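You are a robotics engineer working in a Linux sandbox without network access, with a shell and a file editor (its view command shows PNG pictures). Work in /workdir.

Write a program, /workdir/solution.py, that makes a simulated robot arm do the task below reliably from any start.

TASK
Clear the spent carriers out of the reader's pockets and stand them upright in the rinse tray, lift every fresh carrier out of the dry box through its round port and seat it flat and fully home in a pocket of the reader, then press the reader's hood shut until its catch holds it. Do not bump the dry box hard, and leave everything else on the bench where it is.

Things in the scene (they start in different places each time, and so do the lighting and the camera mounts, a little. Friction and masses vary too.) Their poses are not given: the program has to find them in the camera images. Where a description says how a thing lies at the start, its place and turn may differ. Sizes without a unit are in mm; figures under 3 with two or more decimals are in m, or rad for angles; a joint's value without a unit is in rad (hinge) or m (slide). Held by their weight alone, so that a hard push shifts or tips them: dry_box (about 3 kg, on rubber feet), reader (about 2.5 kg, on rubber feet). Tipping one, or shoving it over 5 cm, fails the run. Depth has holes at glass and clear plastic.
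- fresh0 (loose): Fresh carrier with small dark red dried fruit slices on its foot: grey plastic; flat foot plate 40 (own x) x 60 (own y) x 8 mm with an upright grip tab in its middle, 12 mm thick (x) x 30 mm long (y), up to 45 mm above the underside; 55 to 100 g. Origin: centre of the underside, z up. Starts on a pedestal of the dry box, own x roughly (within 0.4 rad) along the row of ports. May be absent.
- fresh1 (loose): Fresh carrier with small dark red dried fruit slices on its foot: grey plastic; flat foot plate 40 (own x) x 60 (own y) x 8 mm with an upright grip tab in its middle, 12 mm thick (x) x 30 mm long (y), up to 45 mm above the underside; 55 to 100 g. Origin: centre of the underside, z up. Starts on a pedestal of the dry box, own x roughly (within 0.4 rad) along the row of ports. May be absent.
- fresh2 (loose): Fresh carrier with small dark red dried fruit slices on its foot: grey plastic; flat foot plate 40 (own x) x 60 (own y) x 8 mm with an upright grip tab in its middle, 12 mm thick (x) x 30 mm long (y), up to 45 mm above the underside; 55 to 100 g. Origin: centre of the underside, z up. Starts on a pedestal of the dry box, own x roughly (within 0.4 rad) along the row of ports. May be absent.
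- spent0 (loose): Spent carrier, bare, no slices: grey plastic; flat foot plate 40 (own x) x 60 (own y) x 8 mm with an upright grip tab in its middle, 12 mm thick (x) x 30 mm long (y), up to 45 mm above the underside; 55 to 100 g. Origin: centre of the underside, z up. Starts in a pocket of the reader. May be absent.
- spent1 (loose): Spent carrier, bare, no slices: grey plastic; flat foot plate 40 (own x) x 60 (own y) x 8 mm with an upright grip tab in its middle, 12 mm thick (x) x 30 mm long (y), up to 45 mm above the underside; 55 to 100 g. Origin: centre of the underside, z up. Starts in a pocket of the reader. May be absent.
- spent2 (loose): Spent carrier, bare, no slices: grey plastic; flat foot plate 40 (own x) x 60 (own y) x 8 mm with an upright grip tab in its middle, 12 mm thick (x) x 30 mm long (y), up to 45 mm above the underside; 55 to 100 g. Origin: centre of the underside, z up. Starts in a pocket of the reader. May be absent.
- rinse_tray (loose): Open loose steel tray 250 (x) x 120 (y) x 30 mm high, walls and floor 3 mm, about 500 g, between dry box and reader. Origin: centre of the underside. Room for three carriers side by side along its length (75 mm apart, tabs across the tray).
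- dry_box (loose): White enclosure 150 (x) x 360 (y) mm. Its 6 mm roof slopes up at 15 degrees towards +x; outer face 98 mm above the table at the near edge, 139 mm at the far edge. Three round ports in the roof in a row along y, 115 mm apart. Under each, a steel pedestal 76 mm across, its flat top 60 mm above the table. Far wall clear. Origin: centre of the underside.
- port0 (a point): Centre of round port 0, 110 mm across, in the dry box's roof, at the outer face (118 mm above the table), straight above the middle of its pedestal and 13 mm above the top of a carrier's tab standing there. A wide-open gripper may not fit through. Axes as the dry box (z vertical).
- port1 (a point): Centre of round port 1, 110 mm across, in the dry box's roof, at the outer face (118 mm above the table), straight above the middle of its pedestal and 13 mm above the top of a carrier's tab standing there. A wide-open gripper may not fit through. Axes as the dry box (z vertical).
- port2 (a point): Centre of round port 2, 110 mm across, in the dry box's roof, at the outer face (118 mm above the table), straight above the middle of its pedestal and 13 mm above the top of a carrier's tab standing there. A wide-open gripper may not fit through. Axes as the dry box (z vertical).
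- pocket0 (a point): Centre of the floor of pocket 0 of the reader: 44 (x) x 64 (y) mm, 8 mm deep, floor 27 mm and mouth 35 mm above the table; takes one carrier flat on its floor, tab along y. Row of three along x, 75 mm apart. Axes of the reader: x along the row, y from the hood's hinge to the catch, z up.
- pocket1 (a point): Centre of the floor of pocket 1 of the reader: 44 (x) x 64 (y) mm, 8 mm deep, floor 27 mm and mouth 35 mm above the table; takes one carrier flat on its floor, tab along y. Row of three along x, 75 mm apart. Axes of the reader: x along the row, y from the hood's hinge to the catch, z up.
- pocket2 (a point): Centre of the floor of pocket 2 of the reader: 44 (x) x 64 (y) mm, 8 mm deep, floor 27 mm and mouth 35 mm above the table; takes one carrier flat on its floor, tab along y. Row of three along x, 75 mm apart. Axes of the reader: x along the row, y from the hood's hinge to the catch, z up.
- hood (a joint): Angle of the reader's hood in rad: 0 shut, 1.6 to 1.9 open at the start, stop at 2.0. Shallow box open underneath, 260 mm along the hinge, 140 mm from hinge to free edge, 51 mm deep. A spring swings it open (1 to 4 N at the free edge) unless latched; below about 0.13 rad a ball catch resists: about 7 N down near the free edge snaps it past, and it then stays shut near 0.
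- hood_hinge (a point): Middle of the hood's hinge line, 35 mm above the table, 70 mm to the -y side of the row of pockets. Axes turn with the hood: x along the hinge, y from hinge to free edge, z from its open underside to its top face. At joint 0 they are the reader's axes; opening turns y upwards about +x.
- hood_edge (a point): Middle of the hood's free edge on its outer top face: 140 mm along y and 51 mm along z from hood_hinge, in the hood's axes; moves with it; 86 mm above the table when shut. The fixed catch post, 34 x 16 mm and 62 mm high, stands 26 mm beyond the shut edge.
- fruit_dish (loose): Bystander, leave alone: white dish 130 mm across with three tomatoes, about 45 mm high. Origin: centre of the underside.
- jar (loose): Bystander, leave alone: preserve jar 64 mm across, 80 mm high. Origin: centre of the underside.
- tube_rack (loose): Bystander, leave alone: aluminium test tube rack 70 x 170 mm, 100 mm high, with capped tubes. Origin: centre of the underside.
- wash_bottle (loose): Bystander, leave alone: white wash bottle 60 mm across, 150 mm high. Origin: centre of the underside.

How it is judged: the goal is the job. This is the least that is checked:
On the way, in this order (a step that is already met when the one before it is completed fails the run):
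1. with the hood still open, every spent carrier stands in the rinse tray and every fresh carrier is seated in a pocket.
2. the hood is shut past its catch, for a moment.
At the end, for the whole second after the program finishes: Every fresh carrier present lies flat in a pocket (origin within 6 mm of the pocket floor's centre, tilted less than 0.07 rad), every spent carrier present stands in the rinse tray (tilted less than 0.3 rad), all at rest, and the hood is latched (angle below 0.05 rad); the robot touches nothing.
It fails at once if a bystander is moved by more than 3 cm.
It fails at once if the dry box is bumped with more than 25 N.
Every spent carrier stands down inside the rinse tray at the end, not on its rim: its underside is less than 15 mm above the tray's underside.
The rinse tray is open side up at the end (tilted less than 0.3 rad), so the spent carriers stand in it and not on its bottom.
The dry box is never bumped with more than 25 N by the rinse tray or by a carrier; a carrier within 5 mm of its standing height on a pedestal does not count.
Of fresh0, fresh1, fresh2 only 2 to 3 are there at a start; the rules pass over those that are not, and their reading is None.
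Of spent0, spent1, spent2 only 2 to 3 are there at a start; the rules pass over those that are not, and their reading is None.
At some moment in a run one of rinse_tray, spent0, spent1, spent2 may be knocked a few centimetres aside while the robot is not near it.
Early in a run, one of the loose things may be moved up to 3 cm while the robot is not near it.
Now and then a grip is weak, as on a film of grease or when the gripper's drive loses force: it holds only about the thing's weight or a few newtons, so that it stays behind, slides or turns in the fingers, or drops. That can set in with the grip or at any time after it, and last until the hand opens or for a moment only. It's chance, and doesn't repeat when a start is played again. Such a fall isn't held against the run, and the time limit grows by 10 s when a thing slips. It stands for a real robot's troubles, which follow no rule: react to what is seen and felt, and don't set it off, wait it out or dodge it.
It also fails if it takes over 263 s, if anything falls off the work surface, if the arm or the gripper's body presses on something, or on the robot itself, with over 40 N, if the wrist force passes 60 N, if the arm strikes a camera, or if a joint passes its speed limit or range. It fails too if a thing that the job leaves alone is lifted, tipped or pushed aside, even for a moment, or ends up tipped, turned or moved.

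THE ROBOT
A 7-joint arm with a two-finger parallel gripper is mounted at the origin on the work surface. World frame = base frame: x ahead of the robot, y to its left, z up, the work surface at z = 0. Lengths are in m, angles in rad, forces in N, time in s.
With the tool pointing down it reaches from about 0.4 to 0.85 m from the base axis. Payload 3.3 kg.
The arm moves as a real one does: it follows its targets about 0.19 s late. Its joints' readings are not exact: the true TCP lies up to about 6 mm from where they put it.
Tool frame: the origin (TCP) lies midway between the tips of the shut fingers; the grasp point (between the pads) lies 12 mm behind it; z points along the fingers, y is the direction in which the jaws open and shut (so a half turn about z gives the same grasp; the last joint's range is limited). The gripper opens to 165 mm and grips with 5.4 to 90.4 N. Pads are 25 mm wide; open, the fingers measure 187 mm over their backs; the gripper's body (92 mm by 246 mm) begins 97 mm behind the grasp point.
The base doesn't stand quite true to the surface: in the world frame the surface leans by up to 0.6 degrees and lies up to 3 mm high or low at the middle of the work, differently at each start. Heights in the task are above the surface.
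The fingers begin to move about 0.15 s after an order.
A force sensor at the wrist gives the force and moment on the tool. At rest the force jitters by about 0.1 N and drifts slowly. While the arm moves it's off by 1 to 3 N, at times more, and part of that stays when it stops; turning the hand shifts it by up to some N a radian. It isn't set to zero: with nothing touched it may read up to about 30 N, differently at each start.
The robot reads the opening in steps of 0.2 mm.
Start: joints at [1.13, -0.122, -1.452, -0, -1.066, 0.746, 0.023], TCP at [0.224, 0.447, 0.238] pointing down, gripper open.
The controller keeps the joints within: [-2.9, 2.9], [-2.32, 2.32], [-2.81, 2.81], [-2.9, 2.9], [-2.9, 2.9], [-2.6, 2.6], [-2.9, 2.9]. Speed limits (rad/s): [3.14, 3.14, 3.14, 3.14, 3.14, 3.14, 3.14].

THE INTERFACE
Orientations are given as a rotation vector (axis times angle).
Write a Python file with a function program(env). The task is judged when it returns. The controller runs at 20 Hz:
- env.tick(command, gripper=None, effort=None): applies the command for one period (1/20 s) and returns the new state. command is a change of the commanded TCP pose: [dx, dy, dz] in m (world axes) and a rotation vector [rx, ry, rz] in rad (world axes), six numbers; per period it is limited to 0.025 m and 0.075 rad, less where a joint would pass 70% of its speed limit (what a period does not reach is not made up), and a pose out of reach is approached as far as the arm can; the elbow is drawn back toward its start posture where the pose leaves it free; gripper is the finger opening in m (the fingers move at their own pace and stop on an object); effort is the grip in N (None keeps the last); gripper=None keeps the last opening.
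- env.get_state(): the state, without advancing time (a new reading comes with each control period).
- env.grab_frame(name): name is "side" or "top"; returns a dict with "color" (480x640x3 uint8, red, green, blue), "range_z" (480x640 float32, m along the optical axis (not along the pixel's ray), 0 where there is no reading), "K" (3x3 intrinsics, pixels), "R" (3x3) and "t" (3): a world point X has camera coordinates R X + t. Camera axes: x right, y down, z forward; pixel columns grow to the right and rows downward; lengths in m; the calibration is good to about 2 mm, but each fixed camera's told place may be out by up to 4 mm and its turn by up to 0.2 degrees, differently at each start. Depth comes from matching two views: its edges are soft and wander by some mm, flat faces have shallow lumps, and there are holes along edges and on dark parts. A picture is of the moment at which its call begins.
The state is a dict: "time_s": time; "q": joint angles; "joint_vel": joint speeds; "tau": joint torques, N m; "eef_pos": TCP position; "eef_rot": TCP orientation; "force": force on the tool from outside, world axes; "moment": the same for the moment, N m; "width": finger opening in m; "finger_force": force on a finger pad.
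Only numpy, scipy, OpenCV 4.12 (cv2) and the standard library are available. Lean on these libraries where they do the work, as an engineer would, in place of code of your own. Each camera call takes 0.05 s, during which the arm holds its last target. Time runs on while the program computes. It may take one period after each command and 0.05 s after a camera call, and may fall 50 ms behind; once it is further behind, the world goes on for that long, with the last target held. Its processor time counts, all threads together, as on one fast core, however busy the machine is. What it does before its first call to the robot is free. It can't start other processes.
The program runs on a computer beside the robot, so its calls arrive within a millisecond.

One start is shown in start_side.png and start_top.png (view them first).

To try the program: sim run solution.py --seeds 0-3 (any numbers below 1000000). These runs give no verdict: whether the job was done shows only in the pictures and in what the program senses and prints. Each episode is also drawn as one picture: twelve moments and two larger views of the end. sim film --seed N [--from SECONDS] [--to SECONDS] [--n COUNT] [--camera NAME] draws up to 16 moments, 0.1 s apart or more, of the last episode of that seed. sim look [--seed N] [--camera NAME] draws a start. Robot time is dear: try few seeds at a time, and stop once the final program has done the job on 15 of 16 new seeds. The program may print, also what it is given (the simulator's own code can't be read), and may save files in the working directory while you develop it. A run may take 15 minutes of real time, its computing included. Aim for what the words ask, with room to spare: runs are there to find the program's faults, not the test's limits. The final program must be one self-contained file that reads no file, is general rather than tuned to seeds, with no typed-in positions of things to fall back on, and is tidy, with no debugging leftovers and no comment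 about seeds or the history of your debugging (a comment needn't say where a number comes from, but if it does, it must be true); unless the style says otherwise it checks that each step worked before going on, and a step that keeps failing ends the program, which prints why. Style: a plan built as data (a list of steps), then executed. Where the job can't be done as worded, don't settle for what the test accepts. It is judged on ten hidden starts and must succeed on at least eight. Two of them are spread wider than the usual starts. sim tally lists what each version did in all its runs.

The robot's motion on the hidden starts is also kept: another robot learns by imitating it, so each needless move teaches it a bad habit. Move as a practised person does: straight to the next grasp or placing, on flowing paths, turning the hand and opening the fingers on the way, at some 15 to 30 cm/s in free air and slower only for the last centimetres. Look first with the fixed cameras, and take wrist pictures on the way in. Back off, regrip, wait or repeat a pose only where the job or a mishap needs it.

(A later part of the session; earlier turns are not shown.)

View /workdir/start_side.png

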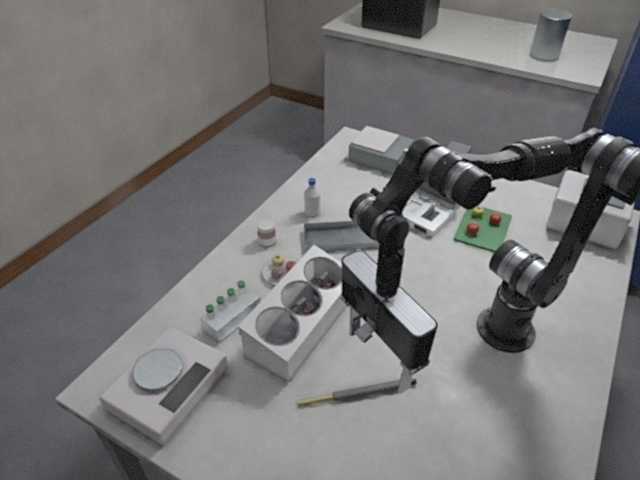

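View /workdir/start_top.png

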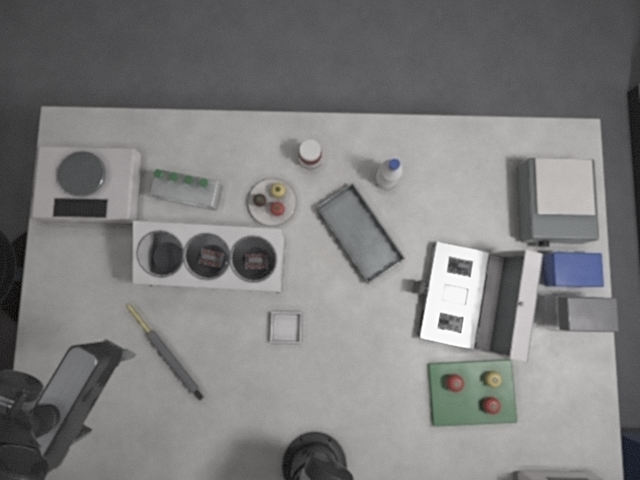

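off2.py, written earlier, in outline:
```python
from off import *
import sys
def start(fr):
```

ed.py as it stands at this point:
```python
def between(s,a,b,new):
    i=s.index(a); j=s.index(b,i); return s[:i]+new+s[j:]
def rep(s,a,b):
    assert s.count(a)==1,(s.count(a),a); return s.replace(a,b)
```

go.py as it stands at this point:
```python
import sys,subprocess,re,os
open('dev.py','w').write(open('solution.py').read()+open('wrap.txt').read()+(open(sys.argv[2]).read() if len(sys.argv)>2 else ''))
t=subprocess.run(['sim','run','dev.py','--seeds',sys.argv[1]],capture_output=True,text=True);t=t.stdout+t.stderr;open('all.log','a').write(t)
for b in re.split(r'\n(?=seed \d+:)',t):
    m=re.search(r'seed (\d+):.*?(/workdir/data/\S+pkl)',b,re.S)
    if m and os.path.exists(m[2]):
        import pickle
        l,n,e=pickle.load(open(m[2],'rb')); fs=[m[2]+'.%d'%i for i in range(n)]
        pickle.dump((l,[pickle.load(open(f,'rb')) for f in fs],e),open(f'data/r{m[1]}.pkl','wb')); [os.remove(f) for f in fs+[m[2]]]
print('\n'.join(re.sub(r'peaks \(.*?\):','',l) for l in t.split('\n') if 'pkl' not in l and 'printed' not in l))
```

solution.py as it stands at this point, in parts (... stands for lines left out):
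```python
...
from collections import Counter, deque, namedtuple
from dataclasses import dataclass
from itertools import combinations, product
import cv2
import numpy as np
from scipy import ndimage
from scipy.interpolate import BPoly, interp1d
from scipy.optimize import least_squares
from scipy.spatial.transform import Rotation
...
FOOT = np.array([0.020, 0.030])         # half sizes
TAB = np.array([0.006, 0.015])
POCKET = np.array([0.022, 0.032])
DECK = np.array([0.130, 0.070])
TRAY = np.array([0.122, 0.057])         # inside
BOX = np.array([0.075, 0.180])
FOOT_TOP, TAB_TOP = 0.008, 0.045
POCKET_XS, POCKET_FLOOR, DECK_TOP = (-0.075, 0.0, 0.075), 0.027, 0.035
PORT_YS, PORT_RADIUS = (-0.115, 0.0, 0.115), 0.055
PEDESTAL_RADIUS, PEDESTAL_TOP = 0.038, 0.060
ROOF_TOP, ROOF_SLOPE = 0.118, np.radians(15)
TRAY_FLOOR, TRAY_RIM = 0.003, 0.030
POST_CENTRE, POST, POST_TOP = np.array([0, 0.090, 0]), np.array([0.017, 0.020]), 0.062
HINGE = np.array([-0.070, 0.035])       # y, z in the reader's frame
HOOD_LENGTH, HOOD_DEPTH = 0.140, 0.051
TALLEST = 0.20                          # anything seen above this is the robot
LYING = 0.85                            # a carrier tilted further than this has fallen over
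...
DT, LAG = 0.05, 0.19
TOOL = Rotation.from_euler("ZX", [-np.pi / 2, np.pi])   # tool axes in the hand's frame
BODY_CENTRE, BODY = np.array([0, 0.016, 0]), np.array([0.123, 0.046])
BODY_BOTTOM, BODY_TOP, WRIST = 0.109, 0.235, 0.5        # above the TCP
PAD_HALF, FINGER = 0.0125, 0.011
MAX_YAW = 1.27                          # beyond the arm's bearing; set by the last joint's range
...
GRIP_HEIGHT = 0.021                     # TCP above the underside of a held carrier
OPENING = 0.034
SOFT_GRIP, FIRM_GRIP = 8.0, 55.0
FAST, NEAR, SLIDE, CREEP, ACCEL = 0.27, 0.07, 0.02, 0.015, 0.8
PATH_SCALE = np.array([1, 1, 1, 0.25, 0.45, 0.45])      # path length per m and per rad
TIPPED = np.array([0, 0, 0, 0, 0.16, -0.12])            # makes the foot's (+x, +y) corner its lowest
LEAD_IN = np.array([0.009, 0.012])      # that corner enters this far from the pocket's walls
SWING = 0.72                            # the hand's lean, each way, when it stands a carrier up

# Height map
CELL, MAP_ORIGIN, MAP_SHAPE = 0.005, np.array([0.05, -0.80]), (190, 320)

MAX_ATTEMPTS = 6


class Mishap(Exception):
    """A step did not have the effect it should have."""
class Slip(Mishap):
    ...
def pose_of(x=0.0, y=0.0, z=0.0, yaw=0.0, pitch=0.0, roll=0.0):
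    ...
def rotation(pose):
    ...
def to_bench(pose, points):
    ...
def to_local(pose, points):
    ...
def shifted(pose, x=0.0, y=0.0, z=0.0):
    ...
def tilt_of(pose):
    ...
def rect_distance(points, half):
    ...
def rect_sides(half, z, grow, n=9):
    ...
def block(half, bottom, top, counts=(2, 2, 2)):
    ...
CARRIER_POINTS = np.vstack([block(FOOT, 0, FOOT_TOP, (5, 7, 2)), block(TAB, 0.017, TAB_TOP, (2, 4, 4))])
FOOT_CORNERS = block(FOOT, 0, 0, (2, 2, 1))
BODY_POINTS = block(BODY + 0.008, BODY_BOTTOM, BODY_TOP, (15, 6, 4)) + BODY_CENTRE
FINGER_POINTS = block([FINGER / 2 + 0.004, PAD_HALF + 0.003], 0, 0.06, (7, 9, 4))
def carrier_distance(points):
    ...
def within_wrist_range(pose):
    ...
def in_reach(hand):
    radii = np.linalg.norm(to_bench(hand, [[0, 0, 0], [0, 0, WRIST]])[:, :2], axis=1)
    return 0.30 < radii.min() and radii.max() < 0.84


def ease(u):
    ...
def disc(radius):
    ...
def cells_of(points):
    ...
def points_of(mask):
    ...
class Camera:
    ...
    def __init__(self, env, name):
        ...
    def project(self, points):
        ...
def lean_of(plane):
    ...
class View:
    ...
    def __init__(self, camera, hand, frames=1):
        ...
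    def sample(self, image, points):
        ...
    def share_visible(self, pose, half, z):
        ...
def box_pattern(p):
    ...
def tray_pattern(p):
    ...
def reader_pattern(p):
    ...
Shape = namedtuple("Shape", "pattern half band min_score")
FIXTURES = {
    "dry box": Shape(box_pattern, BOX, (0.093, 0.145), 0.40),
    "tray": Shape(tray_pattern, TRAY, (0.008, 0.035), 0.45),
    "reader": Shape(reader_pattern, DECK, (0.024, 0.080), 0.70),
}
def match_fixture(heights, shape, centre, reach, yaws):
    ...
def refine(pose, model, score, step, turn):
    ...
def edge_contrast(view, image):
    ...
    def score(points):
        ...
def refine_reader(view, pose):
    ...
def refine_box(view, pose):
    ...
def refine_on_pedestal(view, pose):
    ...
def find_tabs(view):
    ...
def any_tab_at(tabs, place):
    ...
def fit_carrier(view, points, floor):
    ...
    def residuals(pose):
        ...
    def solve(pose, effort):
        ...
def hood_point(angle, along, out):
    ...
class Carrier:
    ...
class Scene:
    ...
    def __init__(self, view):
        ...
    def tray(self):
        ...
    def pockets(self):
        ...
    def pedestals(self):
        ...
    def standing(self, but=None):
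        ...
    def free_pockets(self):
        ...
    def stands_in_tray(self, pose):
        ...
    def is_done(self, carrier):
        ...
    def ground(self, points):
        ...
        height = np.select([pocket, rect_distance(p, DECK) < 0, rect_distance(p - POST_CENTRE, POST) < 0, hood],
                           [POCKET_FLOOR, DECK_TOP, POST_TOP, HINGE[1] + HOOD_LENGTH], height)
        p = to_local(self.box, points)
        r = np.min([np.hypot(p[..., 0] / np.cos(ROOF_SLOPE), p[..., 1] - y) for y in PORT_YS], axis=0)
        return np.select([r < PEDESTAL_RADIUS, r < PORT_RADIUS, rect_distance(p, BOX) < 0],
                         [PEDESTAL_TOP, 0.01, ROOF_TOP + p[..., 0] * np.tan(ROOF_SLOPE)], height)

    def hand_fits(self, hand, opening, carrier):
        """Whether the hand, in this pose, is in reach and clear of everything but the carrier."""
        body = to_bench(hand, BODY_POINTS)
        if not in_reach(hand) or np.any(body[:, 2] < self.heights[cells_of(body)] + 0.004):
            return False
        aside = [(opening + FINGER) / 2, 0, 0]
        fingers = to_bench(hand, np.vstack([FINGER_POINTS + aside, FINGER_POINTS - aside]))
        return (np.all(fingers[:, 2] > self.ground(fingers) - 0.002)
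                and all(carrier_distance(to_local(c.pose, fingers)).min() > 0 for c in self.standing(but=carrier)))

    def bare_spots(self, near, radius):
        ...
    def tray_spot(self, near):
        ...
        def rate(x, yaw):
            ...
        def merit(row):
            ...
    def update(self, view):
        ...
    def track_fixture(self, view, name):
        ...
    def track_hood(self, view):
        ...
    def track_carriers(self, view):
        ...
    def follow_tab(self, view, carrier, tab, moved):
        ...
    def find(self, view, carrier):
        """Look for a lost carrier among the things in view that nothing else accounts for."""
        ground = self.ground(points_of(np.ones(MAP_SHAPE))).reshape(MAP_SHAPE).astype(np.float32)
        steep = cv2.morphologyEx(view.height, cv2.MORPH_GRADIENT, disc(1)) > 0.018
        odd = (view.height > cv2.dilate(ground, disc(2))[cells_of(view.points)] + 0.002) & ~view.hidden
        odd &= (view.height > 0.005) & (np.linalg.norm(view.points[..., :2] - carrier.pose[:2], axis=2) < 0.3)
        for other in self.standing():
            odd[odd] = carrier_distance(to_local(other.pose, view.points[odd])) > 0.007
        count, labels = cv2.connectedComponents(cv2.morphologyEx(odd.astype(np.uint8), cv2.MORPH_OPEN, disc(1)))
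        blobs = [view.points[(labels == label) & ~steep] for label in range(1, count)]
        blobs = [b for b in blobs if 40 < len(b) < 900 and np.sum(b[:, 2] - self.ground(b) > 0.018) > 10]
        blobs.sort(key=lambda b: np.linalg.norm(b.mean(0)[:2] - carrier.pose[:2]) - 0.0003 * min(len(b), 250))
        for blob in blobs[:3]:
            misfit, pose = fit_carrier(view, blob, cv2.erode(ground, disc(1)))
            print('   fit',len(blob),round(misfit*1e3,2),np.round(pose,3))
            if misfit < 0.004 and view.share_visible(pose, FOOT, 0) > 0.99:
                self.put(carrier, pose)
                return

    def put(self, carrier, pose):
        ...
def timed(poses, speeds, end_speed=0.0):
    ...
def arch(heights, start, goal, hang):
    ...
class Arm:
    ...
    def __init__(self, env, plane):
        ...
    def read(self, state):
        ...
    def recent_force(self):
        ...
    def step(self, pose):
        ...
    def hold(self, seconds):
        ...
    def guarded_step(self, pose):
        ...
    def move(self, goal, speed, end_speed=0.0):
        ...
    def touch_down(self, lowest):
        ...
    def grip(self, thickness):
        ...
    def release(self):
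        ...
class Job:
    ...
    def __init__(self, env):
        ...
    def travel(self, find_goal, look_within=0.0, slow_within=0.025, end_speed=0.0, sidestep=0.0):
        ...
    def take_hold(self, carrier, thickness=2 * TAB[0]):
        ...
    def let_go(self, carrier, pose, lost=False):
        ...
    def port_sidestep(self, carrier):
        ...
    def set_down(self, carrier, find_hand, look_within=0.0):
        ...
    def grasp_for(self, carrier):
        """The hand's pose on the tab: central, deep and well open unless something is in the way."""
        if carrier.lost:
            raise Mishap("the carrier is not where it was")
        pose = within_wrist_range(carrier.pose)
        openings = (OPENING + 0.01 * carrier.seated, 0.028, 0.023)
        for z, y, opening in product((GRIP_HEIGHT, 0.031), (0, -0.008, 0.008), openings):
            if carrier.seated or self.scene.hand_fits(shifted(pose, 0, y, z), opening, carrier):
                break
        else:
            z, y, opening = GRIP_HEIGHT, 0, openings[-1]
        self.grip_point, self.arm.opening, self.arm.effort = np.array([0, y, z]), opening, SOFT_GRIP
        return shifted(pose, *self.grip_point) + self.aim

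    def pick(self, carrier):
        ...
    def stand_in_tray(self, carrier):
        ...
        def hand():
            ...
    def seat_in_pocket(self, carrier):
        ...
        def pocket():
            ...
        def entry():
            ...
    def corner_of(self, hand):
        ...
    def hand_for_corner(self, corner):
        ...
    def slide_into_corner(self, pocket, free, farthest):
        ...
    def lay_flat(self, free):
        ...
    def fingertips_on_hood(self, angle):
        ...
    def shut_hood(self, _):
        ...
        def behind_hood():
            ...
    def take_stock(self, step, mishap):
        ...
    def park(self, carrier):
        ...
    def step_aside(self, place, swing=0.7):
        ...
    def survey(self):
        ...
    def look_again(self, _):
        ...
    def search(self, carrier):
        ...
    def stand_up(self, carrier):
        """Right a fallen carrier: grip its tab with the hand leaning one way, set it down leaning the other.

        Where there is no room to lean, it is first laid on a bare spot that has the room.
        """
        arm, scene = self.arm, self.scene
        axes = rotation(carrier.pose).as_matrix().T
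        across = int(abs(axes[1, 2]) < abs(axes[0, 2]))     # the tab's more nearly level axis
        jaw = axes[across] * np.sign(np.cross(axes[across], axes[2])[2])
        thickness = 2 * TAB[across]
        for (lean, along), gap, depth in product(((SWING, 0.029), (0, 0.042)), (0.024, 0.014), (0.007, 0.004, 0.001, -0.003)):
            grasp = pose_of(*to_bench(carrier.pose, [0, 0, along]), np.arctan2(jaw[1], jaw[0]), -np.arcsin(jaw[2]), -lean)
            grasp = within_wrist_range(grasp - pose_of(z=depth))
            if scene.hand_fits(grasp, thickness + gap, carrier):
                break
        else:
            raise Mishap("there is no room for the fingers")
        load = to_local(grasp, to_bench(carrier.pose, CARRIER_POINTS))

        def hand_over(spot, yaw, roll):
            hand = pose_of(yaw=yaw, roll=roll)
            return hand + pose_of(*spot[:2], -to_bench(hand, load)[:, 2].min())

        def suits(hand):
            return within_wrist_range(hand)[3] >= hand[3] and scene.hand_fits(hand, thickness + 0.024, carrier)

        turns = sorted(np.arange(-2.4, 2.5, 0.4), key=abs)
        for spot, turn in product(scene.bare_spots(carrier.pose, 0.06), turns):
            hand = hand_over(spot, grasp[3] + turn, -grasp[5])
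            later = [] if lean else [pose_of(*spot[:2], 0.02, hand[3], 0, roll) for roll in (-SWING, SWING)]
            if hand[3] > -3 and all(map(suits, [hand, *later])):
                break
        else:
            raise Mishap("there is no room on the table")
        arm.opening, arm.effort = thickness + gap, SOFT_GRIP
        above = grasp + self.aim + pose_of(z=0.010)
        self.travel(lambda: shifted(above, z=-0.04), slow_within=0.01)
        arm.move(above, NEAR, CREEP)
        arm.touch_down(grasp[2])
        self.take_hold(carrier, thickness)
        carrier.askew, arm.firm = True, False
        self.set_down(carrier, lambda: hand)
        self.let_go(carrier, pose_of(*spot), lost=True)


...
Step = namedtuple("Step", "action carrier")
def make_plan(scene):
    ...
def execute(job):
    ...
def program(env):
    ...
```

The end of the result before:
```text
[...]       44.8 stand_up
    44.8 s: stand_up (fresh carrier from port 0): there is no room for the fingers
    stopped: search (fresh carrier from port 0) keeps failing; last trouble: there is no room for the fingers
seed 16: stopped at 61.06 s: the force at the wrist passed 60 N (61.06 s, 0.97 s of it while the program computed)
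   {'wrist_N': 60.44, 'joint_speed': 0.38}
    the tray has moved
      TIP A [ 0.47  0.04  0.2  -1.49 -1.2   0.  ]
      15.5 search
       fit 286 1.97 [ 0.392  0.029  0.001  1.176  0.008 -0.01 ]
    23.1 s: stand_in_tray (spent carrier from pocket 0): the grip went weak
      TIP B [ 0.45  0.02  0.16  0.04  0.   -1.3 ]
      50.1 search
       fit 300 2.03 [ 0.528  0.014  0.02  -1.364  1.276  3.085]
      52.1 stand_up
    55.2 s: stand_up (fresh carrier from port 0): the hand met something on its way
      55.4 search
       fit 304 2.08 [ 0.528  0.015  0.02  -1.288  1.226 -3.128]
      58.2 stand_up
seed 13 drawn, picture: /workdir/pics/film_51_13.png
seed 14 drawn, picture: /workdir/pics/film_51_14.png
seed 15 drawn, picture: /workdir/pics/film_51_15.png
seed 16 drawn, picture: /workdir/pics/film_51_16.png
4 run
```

```bash
cd /workdir; sed -i 's/shifted(above, z=-0.04)/shifted(above, z=0.04)/; s/return 0.30 < radii.min()/return 0.26 < radii.min()/' solution.py; cat > off3.py <<'E'
from off2 import *
np.set_printoptions(precision=3)
ims=[]
class Stop(Exception): pass
for a in sys.argv[1:]:
    s,t,x,y=map(float,a.split(','))
    log,fr,ev=pickle.load(open(f'data/r{int(s)}.pkl','rb'));j=start(fr);fs=[f for f in fr[:-2] if f[1]['time_s']<t]
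    v=view(j,fs[-3:]); list(j.scene.update(v)); c=S.Carrier('x',False,S.pose_of(x,y),lost=True);j.scene.carriers=[c];j.scene.find(v,c);ims+=[crop(v,c.pose,5,45)]
    def trav(f,**k): print('pre',f()); j.arm.target=f()
    j.travel=trav; j.arm.move=lambda *a:print('above',a[0],j.arm.opening); j.arm.touch_down=j.take_hold=j.let_go=lambda *a,**k:0; j.set_down=lambda c,f:print('down',f())
    t=time.process_time()
    try: j.stand_up(c)
    except S.Mishap as m: print(m)
    print(time.process_time()-t)
sheet(ims,4)
E
python3 off3.py 13,52.4,.4,-.03 14,17,.59,.07 15,44.8,.28,-.03 16,52.1,.52,0
```

View /workdir/m0.png

```text
   fit 58 1.29 [ 0.57  -0.041  0.144  2.01   1.476  0.424]
   fit 54 1.46 [ 0.205  0.034  0.19   1.752 -0.181  2.846]
   fit 89 1.89 [0.409 0.168 0.171 1.385 0.147 0.784]
pre [ 0.4   -0.03   0.085  0.     0.     0.   ]
above [ 0.4   -0.03   0.045  0.     0.     0.   ] 0.036000000000000004
down [ 0.35  -0.12   0.035 -0.4    0.     0.   ]
0.03434866999999997
   fit 349 2.34 [ 0.543  0.232  0.06   0.413  0.006 -0.021]
pre [0.543 0.233 0.145 0.    0.    0.   ]
above [0.543 0.233 0.105 0.    0.    0.   ] 0.036000000000000004
down [0.27  0.3   0.035 0.4   0.    0.   ]
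0.41394300799999995
   fit 59 1.66 [ 0.299  0.049  0.175  2.037 -0.215 -0.474]
   fit 119 1.29 [ 0.472  0.066  0.182 -2.438  0.142 -3.097]
   fit 120 1.63 [ 0.495 -0.069  0.192  0.061 -0.078  3.129]
there is no room for the fingers
0.0015439019999998749
Traceback (most recent call last):
  File "/workdir/off3.py", line 7, in <module>
    log,fr,ev=pickle.load(open(f'data/r{int(s)}.pkl','rb'));j=start(fr);fs=[f for f in fr[:-2] if f[1]['time_s']<t]
                          ~~~~^^^^^^^^^^^^^^^^^^^^^^^^^^^^
FileNotFoundError: [Errno 2] No such file or directory: 'data/r16.pkl'
```

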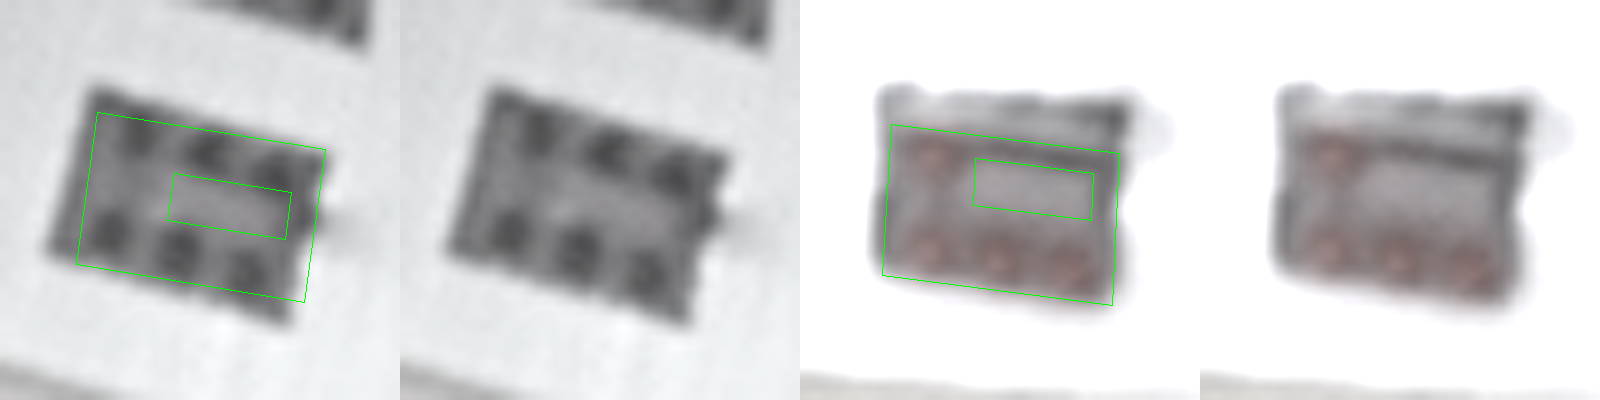

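```bash
cd /workdir; python3 - <<'E'
from ed import *
s=open('solution.py').read()
s=rep(s,"            if misfit < 0.004 and view.share_visible(pose, FOOT, 0) > 0.99:","""            model = to_bench(pose, CARRIER_POINTS)
            supported = (model[:, 2] - self.ground(model)).min() < 0.02
            if misfit < 0.004 and supported and view.share_visible(pose, FOOT, 0) > 0.99:""")
open('solution.py','w').write(s)
E
python3 off3.py 13,52.6,.4,-.03 14,17.2,.59,.07 15,45,.28,-.03
```

View /workdir/m0.png

```text
the tray has moved
   fit 298 1.81 [ 0.396 -0.035  0.018  2.117  1.242 -3.076]
pre [ 0.422 -0.083  0.052 -2.658 -0.021 -0.72 ]
above [ 0.409 -0.06   0.022 -2.658 -0.021 -0.72 ] 0.054
down [ 0.49  -0.04   0.035 -2.658  0.     0.72 ]
0.005967586999999996
   fit 173 2.28 [ 0.591  0.074  0.028 -2.063  0.027  1.966]
there is no room for the fingers
0.001570851999999956
   fit 316 1.89 [ 0.28  -0.034  0.02  -1.647  1.211 -3.133]
pre [ 0.284  0.019  0.053 -0.084 -0.003 -0.72 ]
above [ 0.282 -0.007  0.023 -0.084 -0.003 -0.72 ] 0.054
down [ 0.37  -0.04   0.035 -0.084  0.     0.72 ]
0.004929654999999755
```

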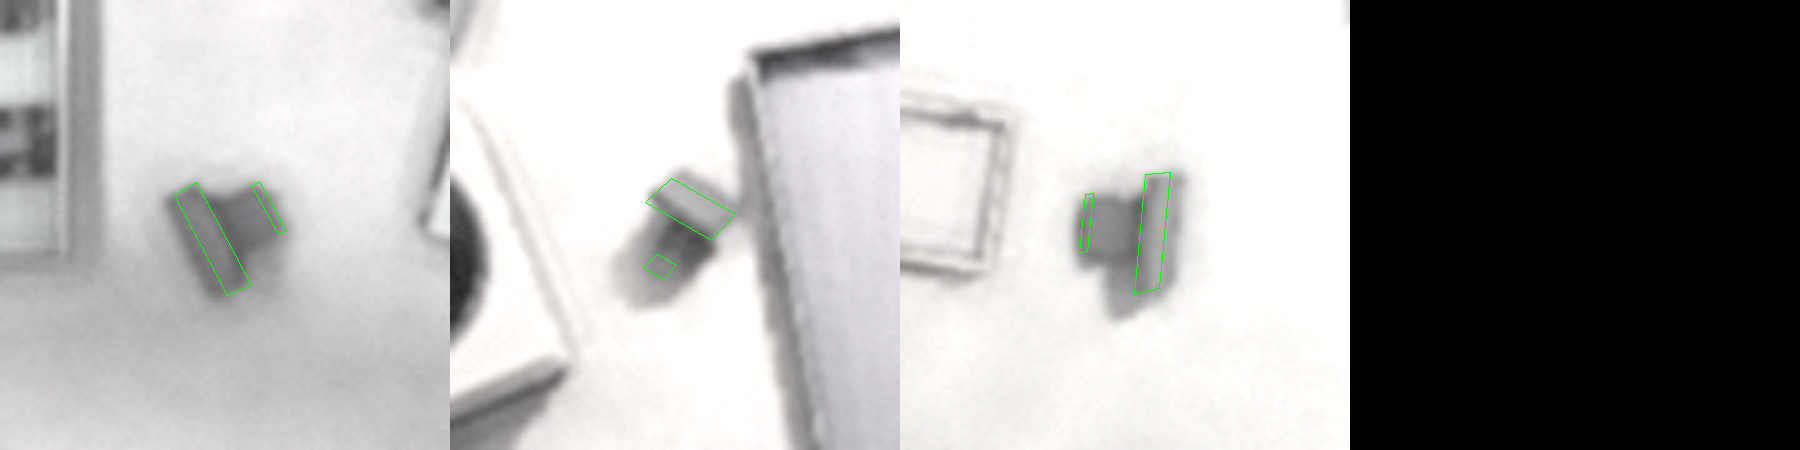

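```bash
cd /workdir; python3 - <<'E'
from ed import *
s=open('solution.py').read()
s=between(s,"    def hand_fits","        aside = ",'''    def body_fits(self, hand):
        body = to_bench(hand, BODY_POINTS)
        return in_reach(hand) and np.all(body[:, 2] > self.heights[cells_of(body)] + 0.006)

    def hand_fits(self, hand, opening, carrier):
        """Whether the hand, in this pose, is in reach and clear of everything but the carrier."""
''')
s=rep(s,"        return (np.all(fingers[:, 2]","        return (self.body_fits(hand) and np.all(fingers[:, 2]")
s=between(s,"        for z, y, opening in product(","        self.grip_point, self.arm",'''        for cant, z, y, opening in product(CANTS, (GRIP_HEIGHT, 0.031), (0, -0.008, 0.008), openings):
            grasp = shifted(shifted(pose, 0, y, z + 0.01) + pose_of(pitch=cant), z=-0.01)
            if carrier.seated or self.scene.hand_fits(grasp, opening, carrier):
                break
        else:       # without the usual margin around the fingers
            z, y, opening = GRIP_HEIGHT, 0, openings[-1]
            grasp = shifted(pose, z=z)
            if not self.scene.body_fits(grasp):
                raise Mishap("there is no room for the hand")
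''')
s=rep(s,"        return shifted(pose, *self.grip_point) + self.aim","        return grasp + self.aim")
s=between(s,"        for (lean, along), gap","            if scene.hand_fits(grasp, thickness",'''        options = product(((SWING, 0.029), (0, 0.042)), CANTS, (0.024, 0.014), (0.007, 0.004, 0.001, -0.003, -0.006))
        for (lean, along), cant, gap, depth in options:
            point = to_bench(carrier.pose, [0, 0, along]) - [0, 0, depth]
            grasp = within_wrist_range(pose_of(*point, np.arctan2(jaw[1], jaw[0]), cant - np.arcsin(jaw[2]), -lean))
''')
s=rep(s,"\n# Height map","CANTS = (0, -0.25, 0.25)                # leans along the jaws that lift one end of the hand's body\n\n# Height map")
open('solution.py','w').write(s)
E
python3 off3.py 14,17.2,.59,.07 && python3 go.py 13-16 tip.txt
```

```text
   fit 173 2.28 [ 0.591  0.074  0.028 -2.063  0.027  1.966]
pre [ 0.552  0.083  0.056 -2.063  0.277  0.   ]
above [ 0.557  0.092  0.018 -2.063  0.277  0.   ] 0.036000000000000004
down [ 0.45   0.08   0.015 -2.063  0.     0.   ]
0.04526230200000003
seed 13: ran (134.32 s, 1.62 s of it while the program computed)
   {'wrist_N': 15.77, 'joint_speed': 0.39}
      TIP A [ 0.47 -0.08  0.2  -1.74 -1.2   0.  ]
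      14.5 search
       fit 148 2.1 [ 0.47  -0.038 -0.     1.657 -0.011 -0.001]
      TIP A [ 0.47 -0.08  0.2  -1.74 -1.2   0.  ]
      50.0 search
    the tray has moved
       fit 335 1.78 [ 0.576 -0.047  0.021  2.816  1.234  3.068]
      52.1 stand_up
      62.0 search
       fit 272 1.85 [ 0.478 -0.013  0.019  2.582  1.21  -3.141]
      64.7 stand_up
      76.5 search
       fit 291 1.72 [ 0.399 -0.036  0.019 -1.12  -1.241  3.049]
      79.0 stand_up
      92.5 search
       fit 233 2.27 [ 0.49  -0.046  0.001 -1.128  0.03  -0.027]
        dip 3.5 end 3.1
      99.0-104.6 seat aim [-5.6  0.   0. ] seat [-4.3 -1.   0. ]
        dip 2.7 end 3.0
      108.5-115.0 seat aim [-5.6  0.   0. ] seat [-5.6 -1.2  0. ]
        dip 2.9 end 2.9
      119.4-126.4 seat aim [-5.6  0.   0. ] seat [-6.1 -3.8  0. ]
        lid 233 0.08344244956970215
    done: carriers swapped and hood latched
seed 14: ran (101.06 s, 1.46 s of it while the program computed)
   {'wrist_N': 18.29, 'joint_speed': 0.48}
      TIP B [ 0.47  0.08  0.16  0.17  0.   -1.3 ]
      15.0 search
       fit 194 2.35 [ 0.59   0.073  0.029 -2.088  0.034  1.959]
      17.1 stand_up
      28.1 search
       fit 166 2.83 [ 0.577 -0.201  0.029  2.949  0.047  1.961]
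      30.9 stand_up
      43.5 search
       fit 212 2.17 [ 0.566 -0.238 -0.001  0.908  0.005 -0.005]
    65.2 s: seat_in_pocket (fresh carrier from port 0): the grip went weak
      65.2 park
      69.7 search
       fit 262 2.07 [ 0.428  0.14  -0.     0.922 -0.001 -0.002]
        dip 1.8 end 1.0
      75.4-81.8 seat aim [-0.1  0.   0. ] seat [-0.7 -1.9  0. ]
        dip 1.4 end 0.8
      86.2-93.2 seat aim [-0.1  0.   0. ] seat [ 0.2 -4.   0. ]
        lid 291 0.08366096019744872
    done: carriers swapped and hood latched
seed 15: ran (48.99 s, 2.19 s of it while the program computed)
   {'wrist_N': 8.73, 'joint_speed': 0.39}
      TIP A [ 0.37 -0.02  0.2  -1.62 -1.2   0.  ]
      14.9 search
       fit 209 2.09 [ 0.268  0.005 -0.001  1.526 -0.007  0.01 ]
      TIP B [ 0.37 -0.02  0.16 -0.05  0.   -1.3 ]
      43.0 search
       fit 238 1.71 [ 0.41  -0.038  0.02  -1.784  1.206  3.141]
      45.0 stand_up
    45.0 s: stand_up (fresh carrier from port 0): there is no room for the fingers
      45.0 search
       fit 234 1.73 [ 0.41  -0.037  0.021 -1.737  1.208 -3.126]
      45.0 stand_up
    45.0 s: stand_up (fresh carrier from port 0): there is no room for the fingers
      45.0 search
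       fit 247 1.67 [ 0.409 -0.037  0.021  1.433 -1.207  3.067]
      45.0 stand_up
    45.0 s: stand_up (fresh carrier from port 0): there is no room for the fingers
      45.0 search
       fit 241 1.63 [ 0.409 -0.037  0.021 -1.653  1.209 -3.021]
      45.0 stand_up
    45.0 s: stand_up (fresh carrier from port 0): there is no room for the fingers
      45.0 search
       fit 251 1.78 [ 0.409 -0.037  0.021 -1.748  1.21  -3.138]
      45.0 stand_up
    45.0 s: stand_up (fresh carrier from port 0): there is no room for the fingers
      45.0 search
       fit 232 1.68 [ 0.409 -0.037  0.02   1.409 -1.224  3.099]
      45.0 stand_up
    45.0 s: stand_up (fresh carrier from port 0): there is no room for the fingers
    stopped: search (fresh carrier from port 0) keeps failing; last trouble: there is no room for the fingers
seed 16: ran (134.63 s, 1.68 s of it while the program computed)
   {'wrist_N': 10.9, 'joint_speed': 0.38}
    the tray has moved
      TIP A [ 0.47  0.04  0.2  -1.49 -1.2   0.  ]
      15.5 search
       fit 286 2.02 [ 0.392  0.029  0.    -1.971 -0.011 -0.003]
      TIP B [ 0.45  0.02  0.16  0.04  0.   -1.3 ]
      48.6 search
       fit 319 2.09 [ 0.497  0.035  0.02  -1.128  1.264  3.134]
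      50.7 stand_up
      60.9 search
       fit 285 1.94 [ 0.37  -0.061  0.02  -1.766  1.222  2.94 ]
      63.3 stand_up
      75.2 search
       fit 284 1.72 [ 0.373 -0.065  0.02  -1.968  1.204  2.966]
      78.1 stand_up
      89.8 search
       fit 281 1.99 [ 0.365 -0.149  0.     1.249 -0.001  0.009]
        dip 3.5 end 2.0
      96.6-103.1 seat aim [3.7 0.  0. ] seat [ 4.7 -1.7  0. ]
        dip 2.7 end 1.6
      107.5-114.4 seat aim [3.7 0.  0. ] seat [ 5.  -4.2  0. ]
        dip 2.3 end 1.3
      119.3-126.8 seat aim [3.7 0.  0. ] seat [ 5.  -2.6  0. ]
        lid 251 0.08479833602905272
    done: carriers swapped and hood latched
seed 13 drawn, picture: /workdir/pics/film_55_13.png
seed 14 drawn, picture: /workdir/pics/film_55_14.png
seed 15 drawn, picture: /workdir/pics/film_55_15.png
seed 16 drawn, picture: /workdir/pics/film_55_16.png
4 run
```

```bash
cd /workdir; python3 off3.py 15,45.2,.41,-.04; python3 - <<'E'
import pickle,numpy as np
np.set_printoptions(precision=3,suppress=True,linewidth=200)
for s in (13,14,16):
    log,fr,ev=pickle.load(open(f'data/r{s}.pkl','rb'))
    for a,b in zip(log,log[1:]):
        if (a[0]['finger_force']>30)!=(b[0]['finger_force']>30) and (s==14 and 17<a[0]['time_s']<44 or s!=14 and 50<a[0]['time_s']<93): print(s,round(a[0]['time_s'],1),a[3],a[0]['eef_pos'],round(a[0]['width'],4),a[0]['q'])
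    print(np.abs([l[0]['q'] for l in log]).max(0))
E
sim film --seed 16 --from 66 --to 77 --n 12; sim tally | tail -4
```

View /workdir/m0.png

```text
   fit 238 1.71 [ 0.41  -0.038  0.02  -1.784  1.206  3.141]
there is no room for the fingers
0.023344017000000106
13 56.9 [ 0.609 -0.055 -0.006 -1.827  0.024  0.   ] [ 0.611 -0.055 -0.002] 0.0324 [-0.089  0.248 -1.544  0.024 -0.827  0.52   0.163]
13 61.9 [ 0.505 -0.038 -0.004 -2.227  0.     0.   ] [ 0.507 -0.038 -0.001] 0.0295 [-0.051 -0.005 -1.808 -0.002 -0.902  0.439  0.607]
13 71.0 [ 0.506 -0.032 -0.005  1.011  0.     0.   ] [ 0.508 -0.032 -0.   ] 0.0324 [-0.045  0.004 -1.799  0.006 -0.901  0.447 -2.625]
13 76.4 [ 0.405 -0.078 -0.007  0.211  0.     0.   ] [ 0.407 -0.078  0.   ] 0.0297 [-0.17  -0.252 -2.021  0.007 -0.983  0.396 -1.949]
13 85.5 [ 0.403 -0.06   0.006 -2.778 -0.03  -0.72 ] [ 0.405 -0.06   0.012] 0.0324 [-0.578  0.319 -1.602  0.388 -1.037  0.794  0.628]
13 92.4 [ 0.485 -0.058  0.026 -2.778  0.     0.72 ] [ 0.487 -0.058  0.031] 0.0292 [ 0.593 -0.094 -2.093 -0.709 -0.972  0.427  2.023]
[1.132 0.506 2.093 0.852 1.232 0.968 2.625]
14 22.1 [ 0.557  0.093  0.004  1.053 -0.284  0.   ] [0.557 0.094 0.007] 0.0144 [-0.024 -0.027 -1.847  0.265 -0.843  0.35  -2.731]
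14 28.0 [ 0.59  -0.16   0.008 -0.147  0.     0.   ] [ 0.59  -0.159  0.013] 0.0117 [-0.244  0.225 -1.542 -0.001 -0.838  0.529 -1.668]
14 36.0 [ 0.583 -0.175  0.007 -0.192 -0.047 -0.72 ] [ 0.583 -0.174  0.012] 0.0144 [ 0.234  0.383 -1.601 -0.669 -0.885  0.6   -0.951]
14 43.4 [ 0.61  -0.28   0.036 -2.192  0.     0.72 ] [ 0.611 -0.279  0.04 ] 0.0117 [-0.203 -0.236 -2.209 -0.551 -0.596 -0.05   0.797]
[1.13  0.666 2.209 0.862 1.312 0.95  2.732]
16 55.6 [ 0.483  0.071  0.005  0.45  -0.248  0.   ] [0.483 0.072 0.009] 0.0324 [ 0.084 -0.321 -2.089  0.095 -0.899  0.248 -1.967]
16 60.8 [ 0.374 -0.02   0.009  0.05   0.     0.   ] [ 0.374 -0.019  0.015] 0.0284 [-0.017 -0.387 -2.091 -0.001 -1.046  0.392 -1.638]
16 68.2 [ 0.373 -0.034  0.01  -0.006 -0.182 -0.72 ] [ 0.374 -0.033  0.015] 0.0324 [ 0.782 -0.155 -2.174 -0.597 -1.089  0.497 -0.58 ]
16 68.3 [ 0.373 -0.034  0.01  -0.006 -0.182 -0.72 ] [ 0.374 -0.033  0.015] 0.0275 [ 0.782 -0.155 -2.174 -0.597 -1.089  0.497 -0.579]
16 82.9 [ 0.383 -0.038  0.007 -0.233  0.063 -0.72 ] [ 0.383 -0.037  0.011] 0.0324 [ 0.537  0.139 -1.86  -0.462 -1.059  0.649 -0.753]
16 89.7 [ 0.374 -0.14   0.031 -0.233  0.     0.72 ] [ 0.374 -0.138  0.035] 0.0292 [-0.976  0.082 -1.832  0.515 -1.072  0.667 -2.362]
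[1.13  0.651 2.174 0.847 1.312 0.945 2.629]
picture: /workdir/pics/part_1_16.png
version 9, dev.py: 4 runs, on seeds 10-13; peak wrist force 26 N, highest fall 105 mm, largest shift of a thing to be left alone 0 mm
version 10, dev.py: 4 runs, on seeds 13-16; peak wrist force 60 N, highest fall 124 mm, largest shift of a thing to be left alone 0 mm
version 11, dev.py: 4 runs, on seeds 13-16; peak wrist force 18 N, highest fall 136 mm, largest shift of a thing to be left alone 0 mm
The program as it stands hasn't run.
```

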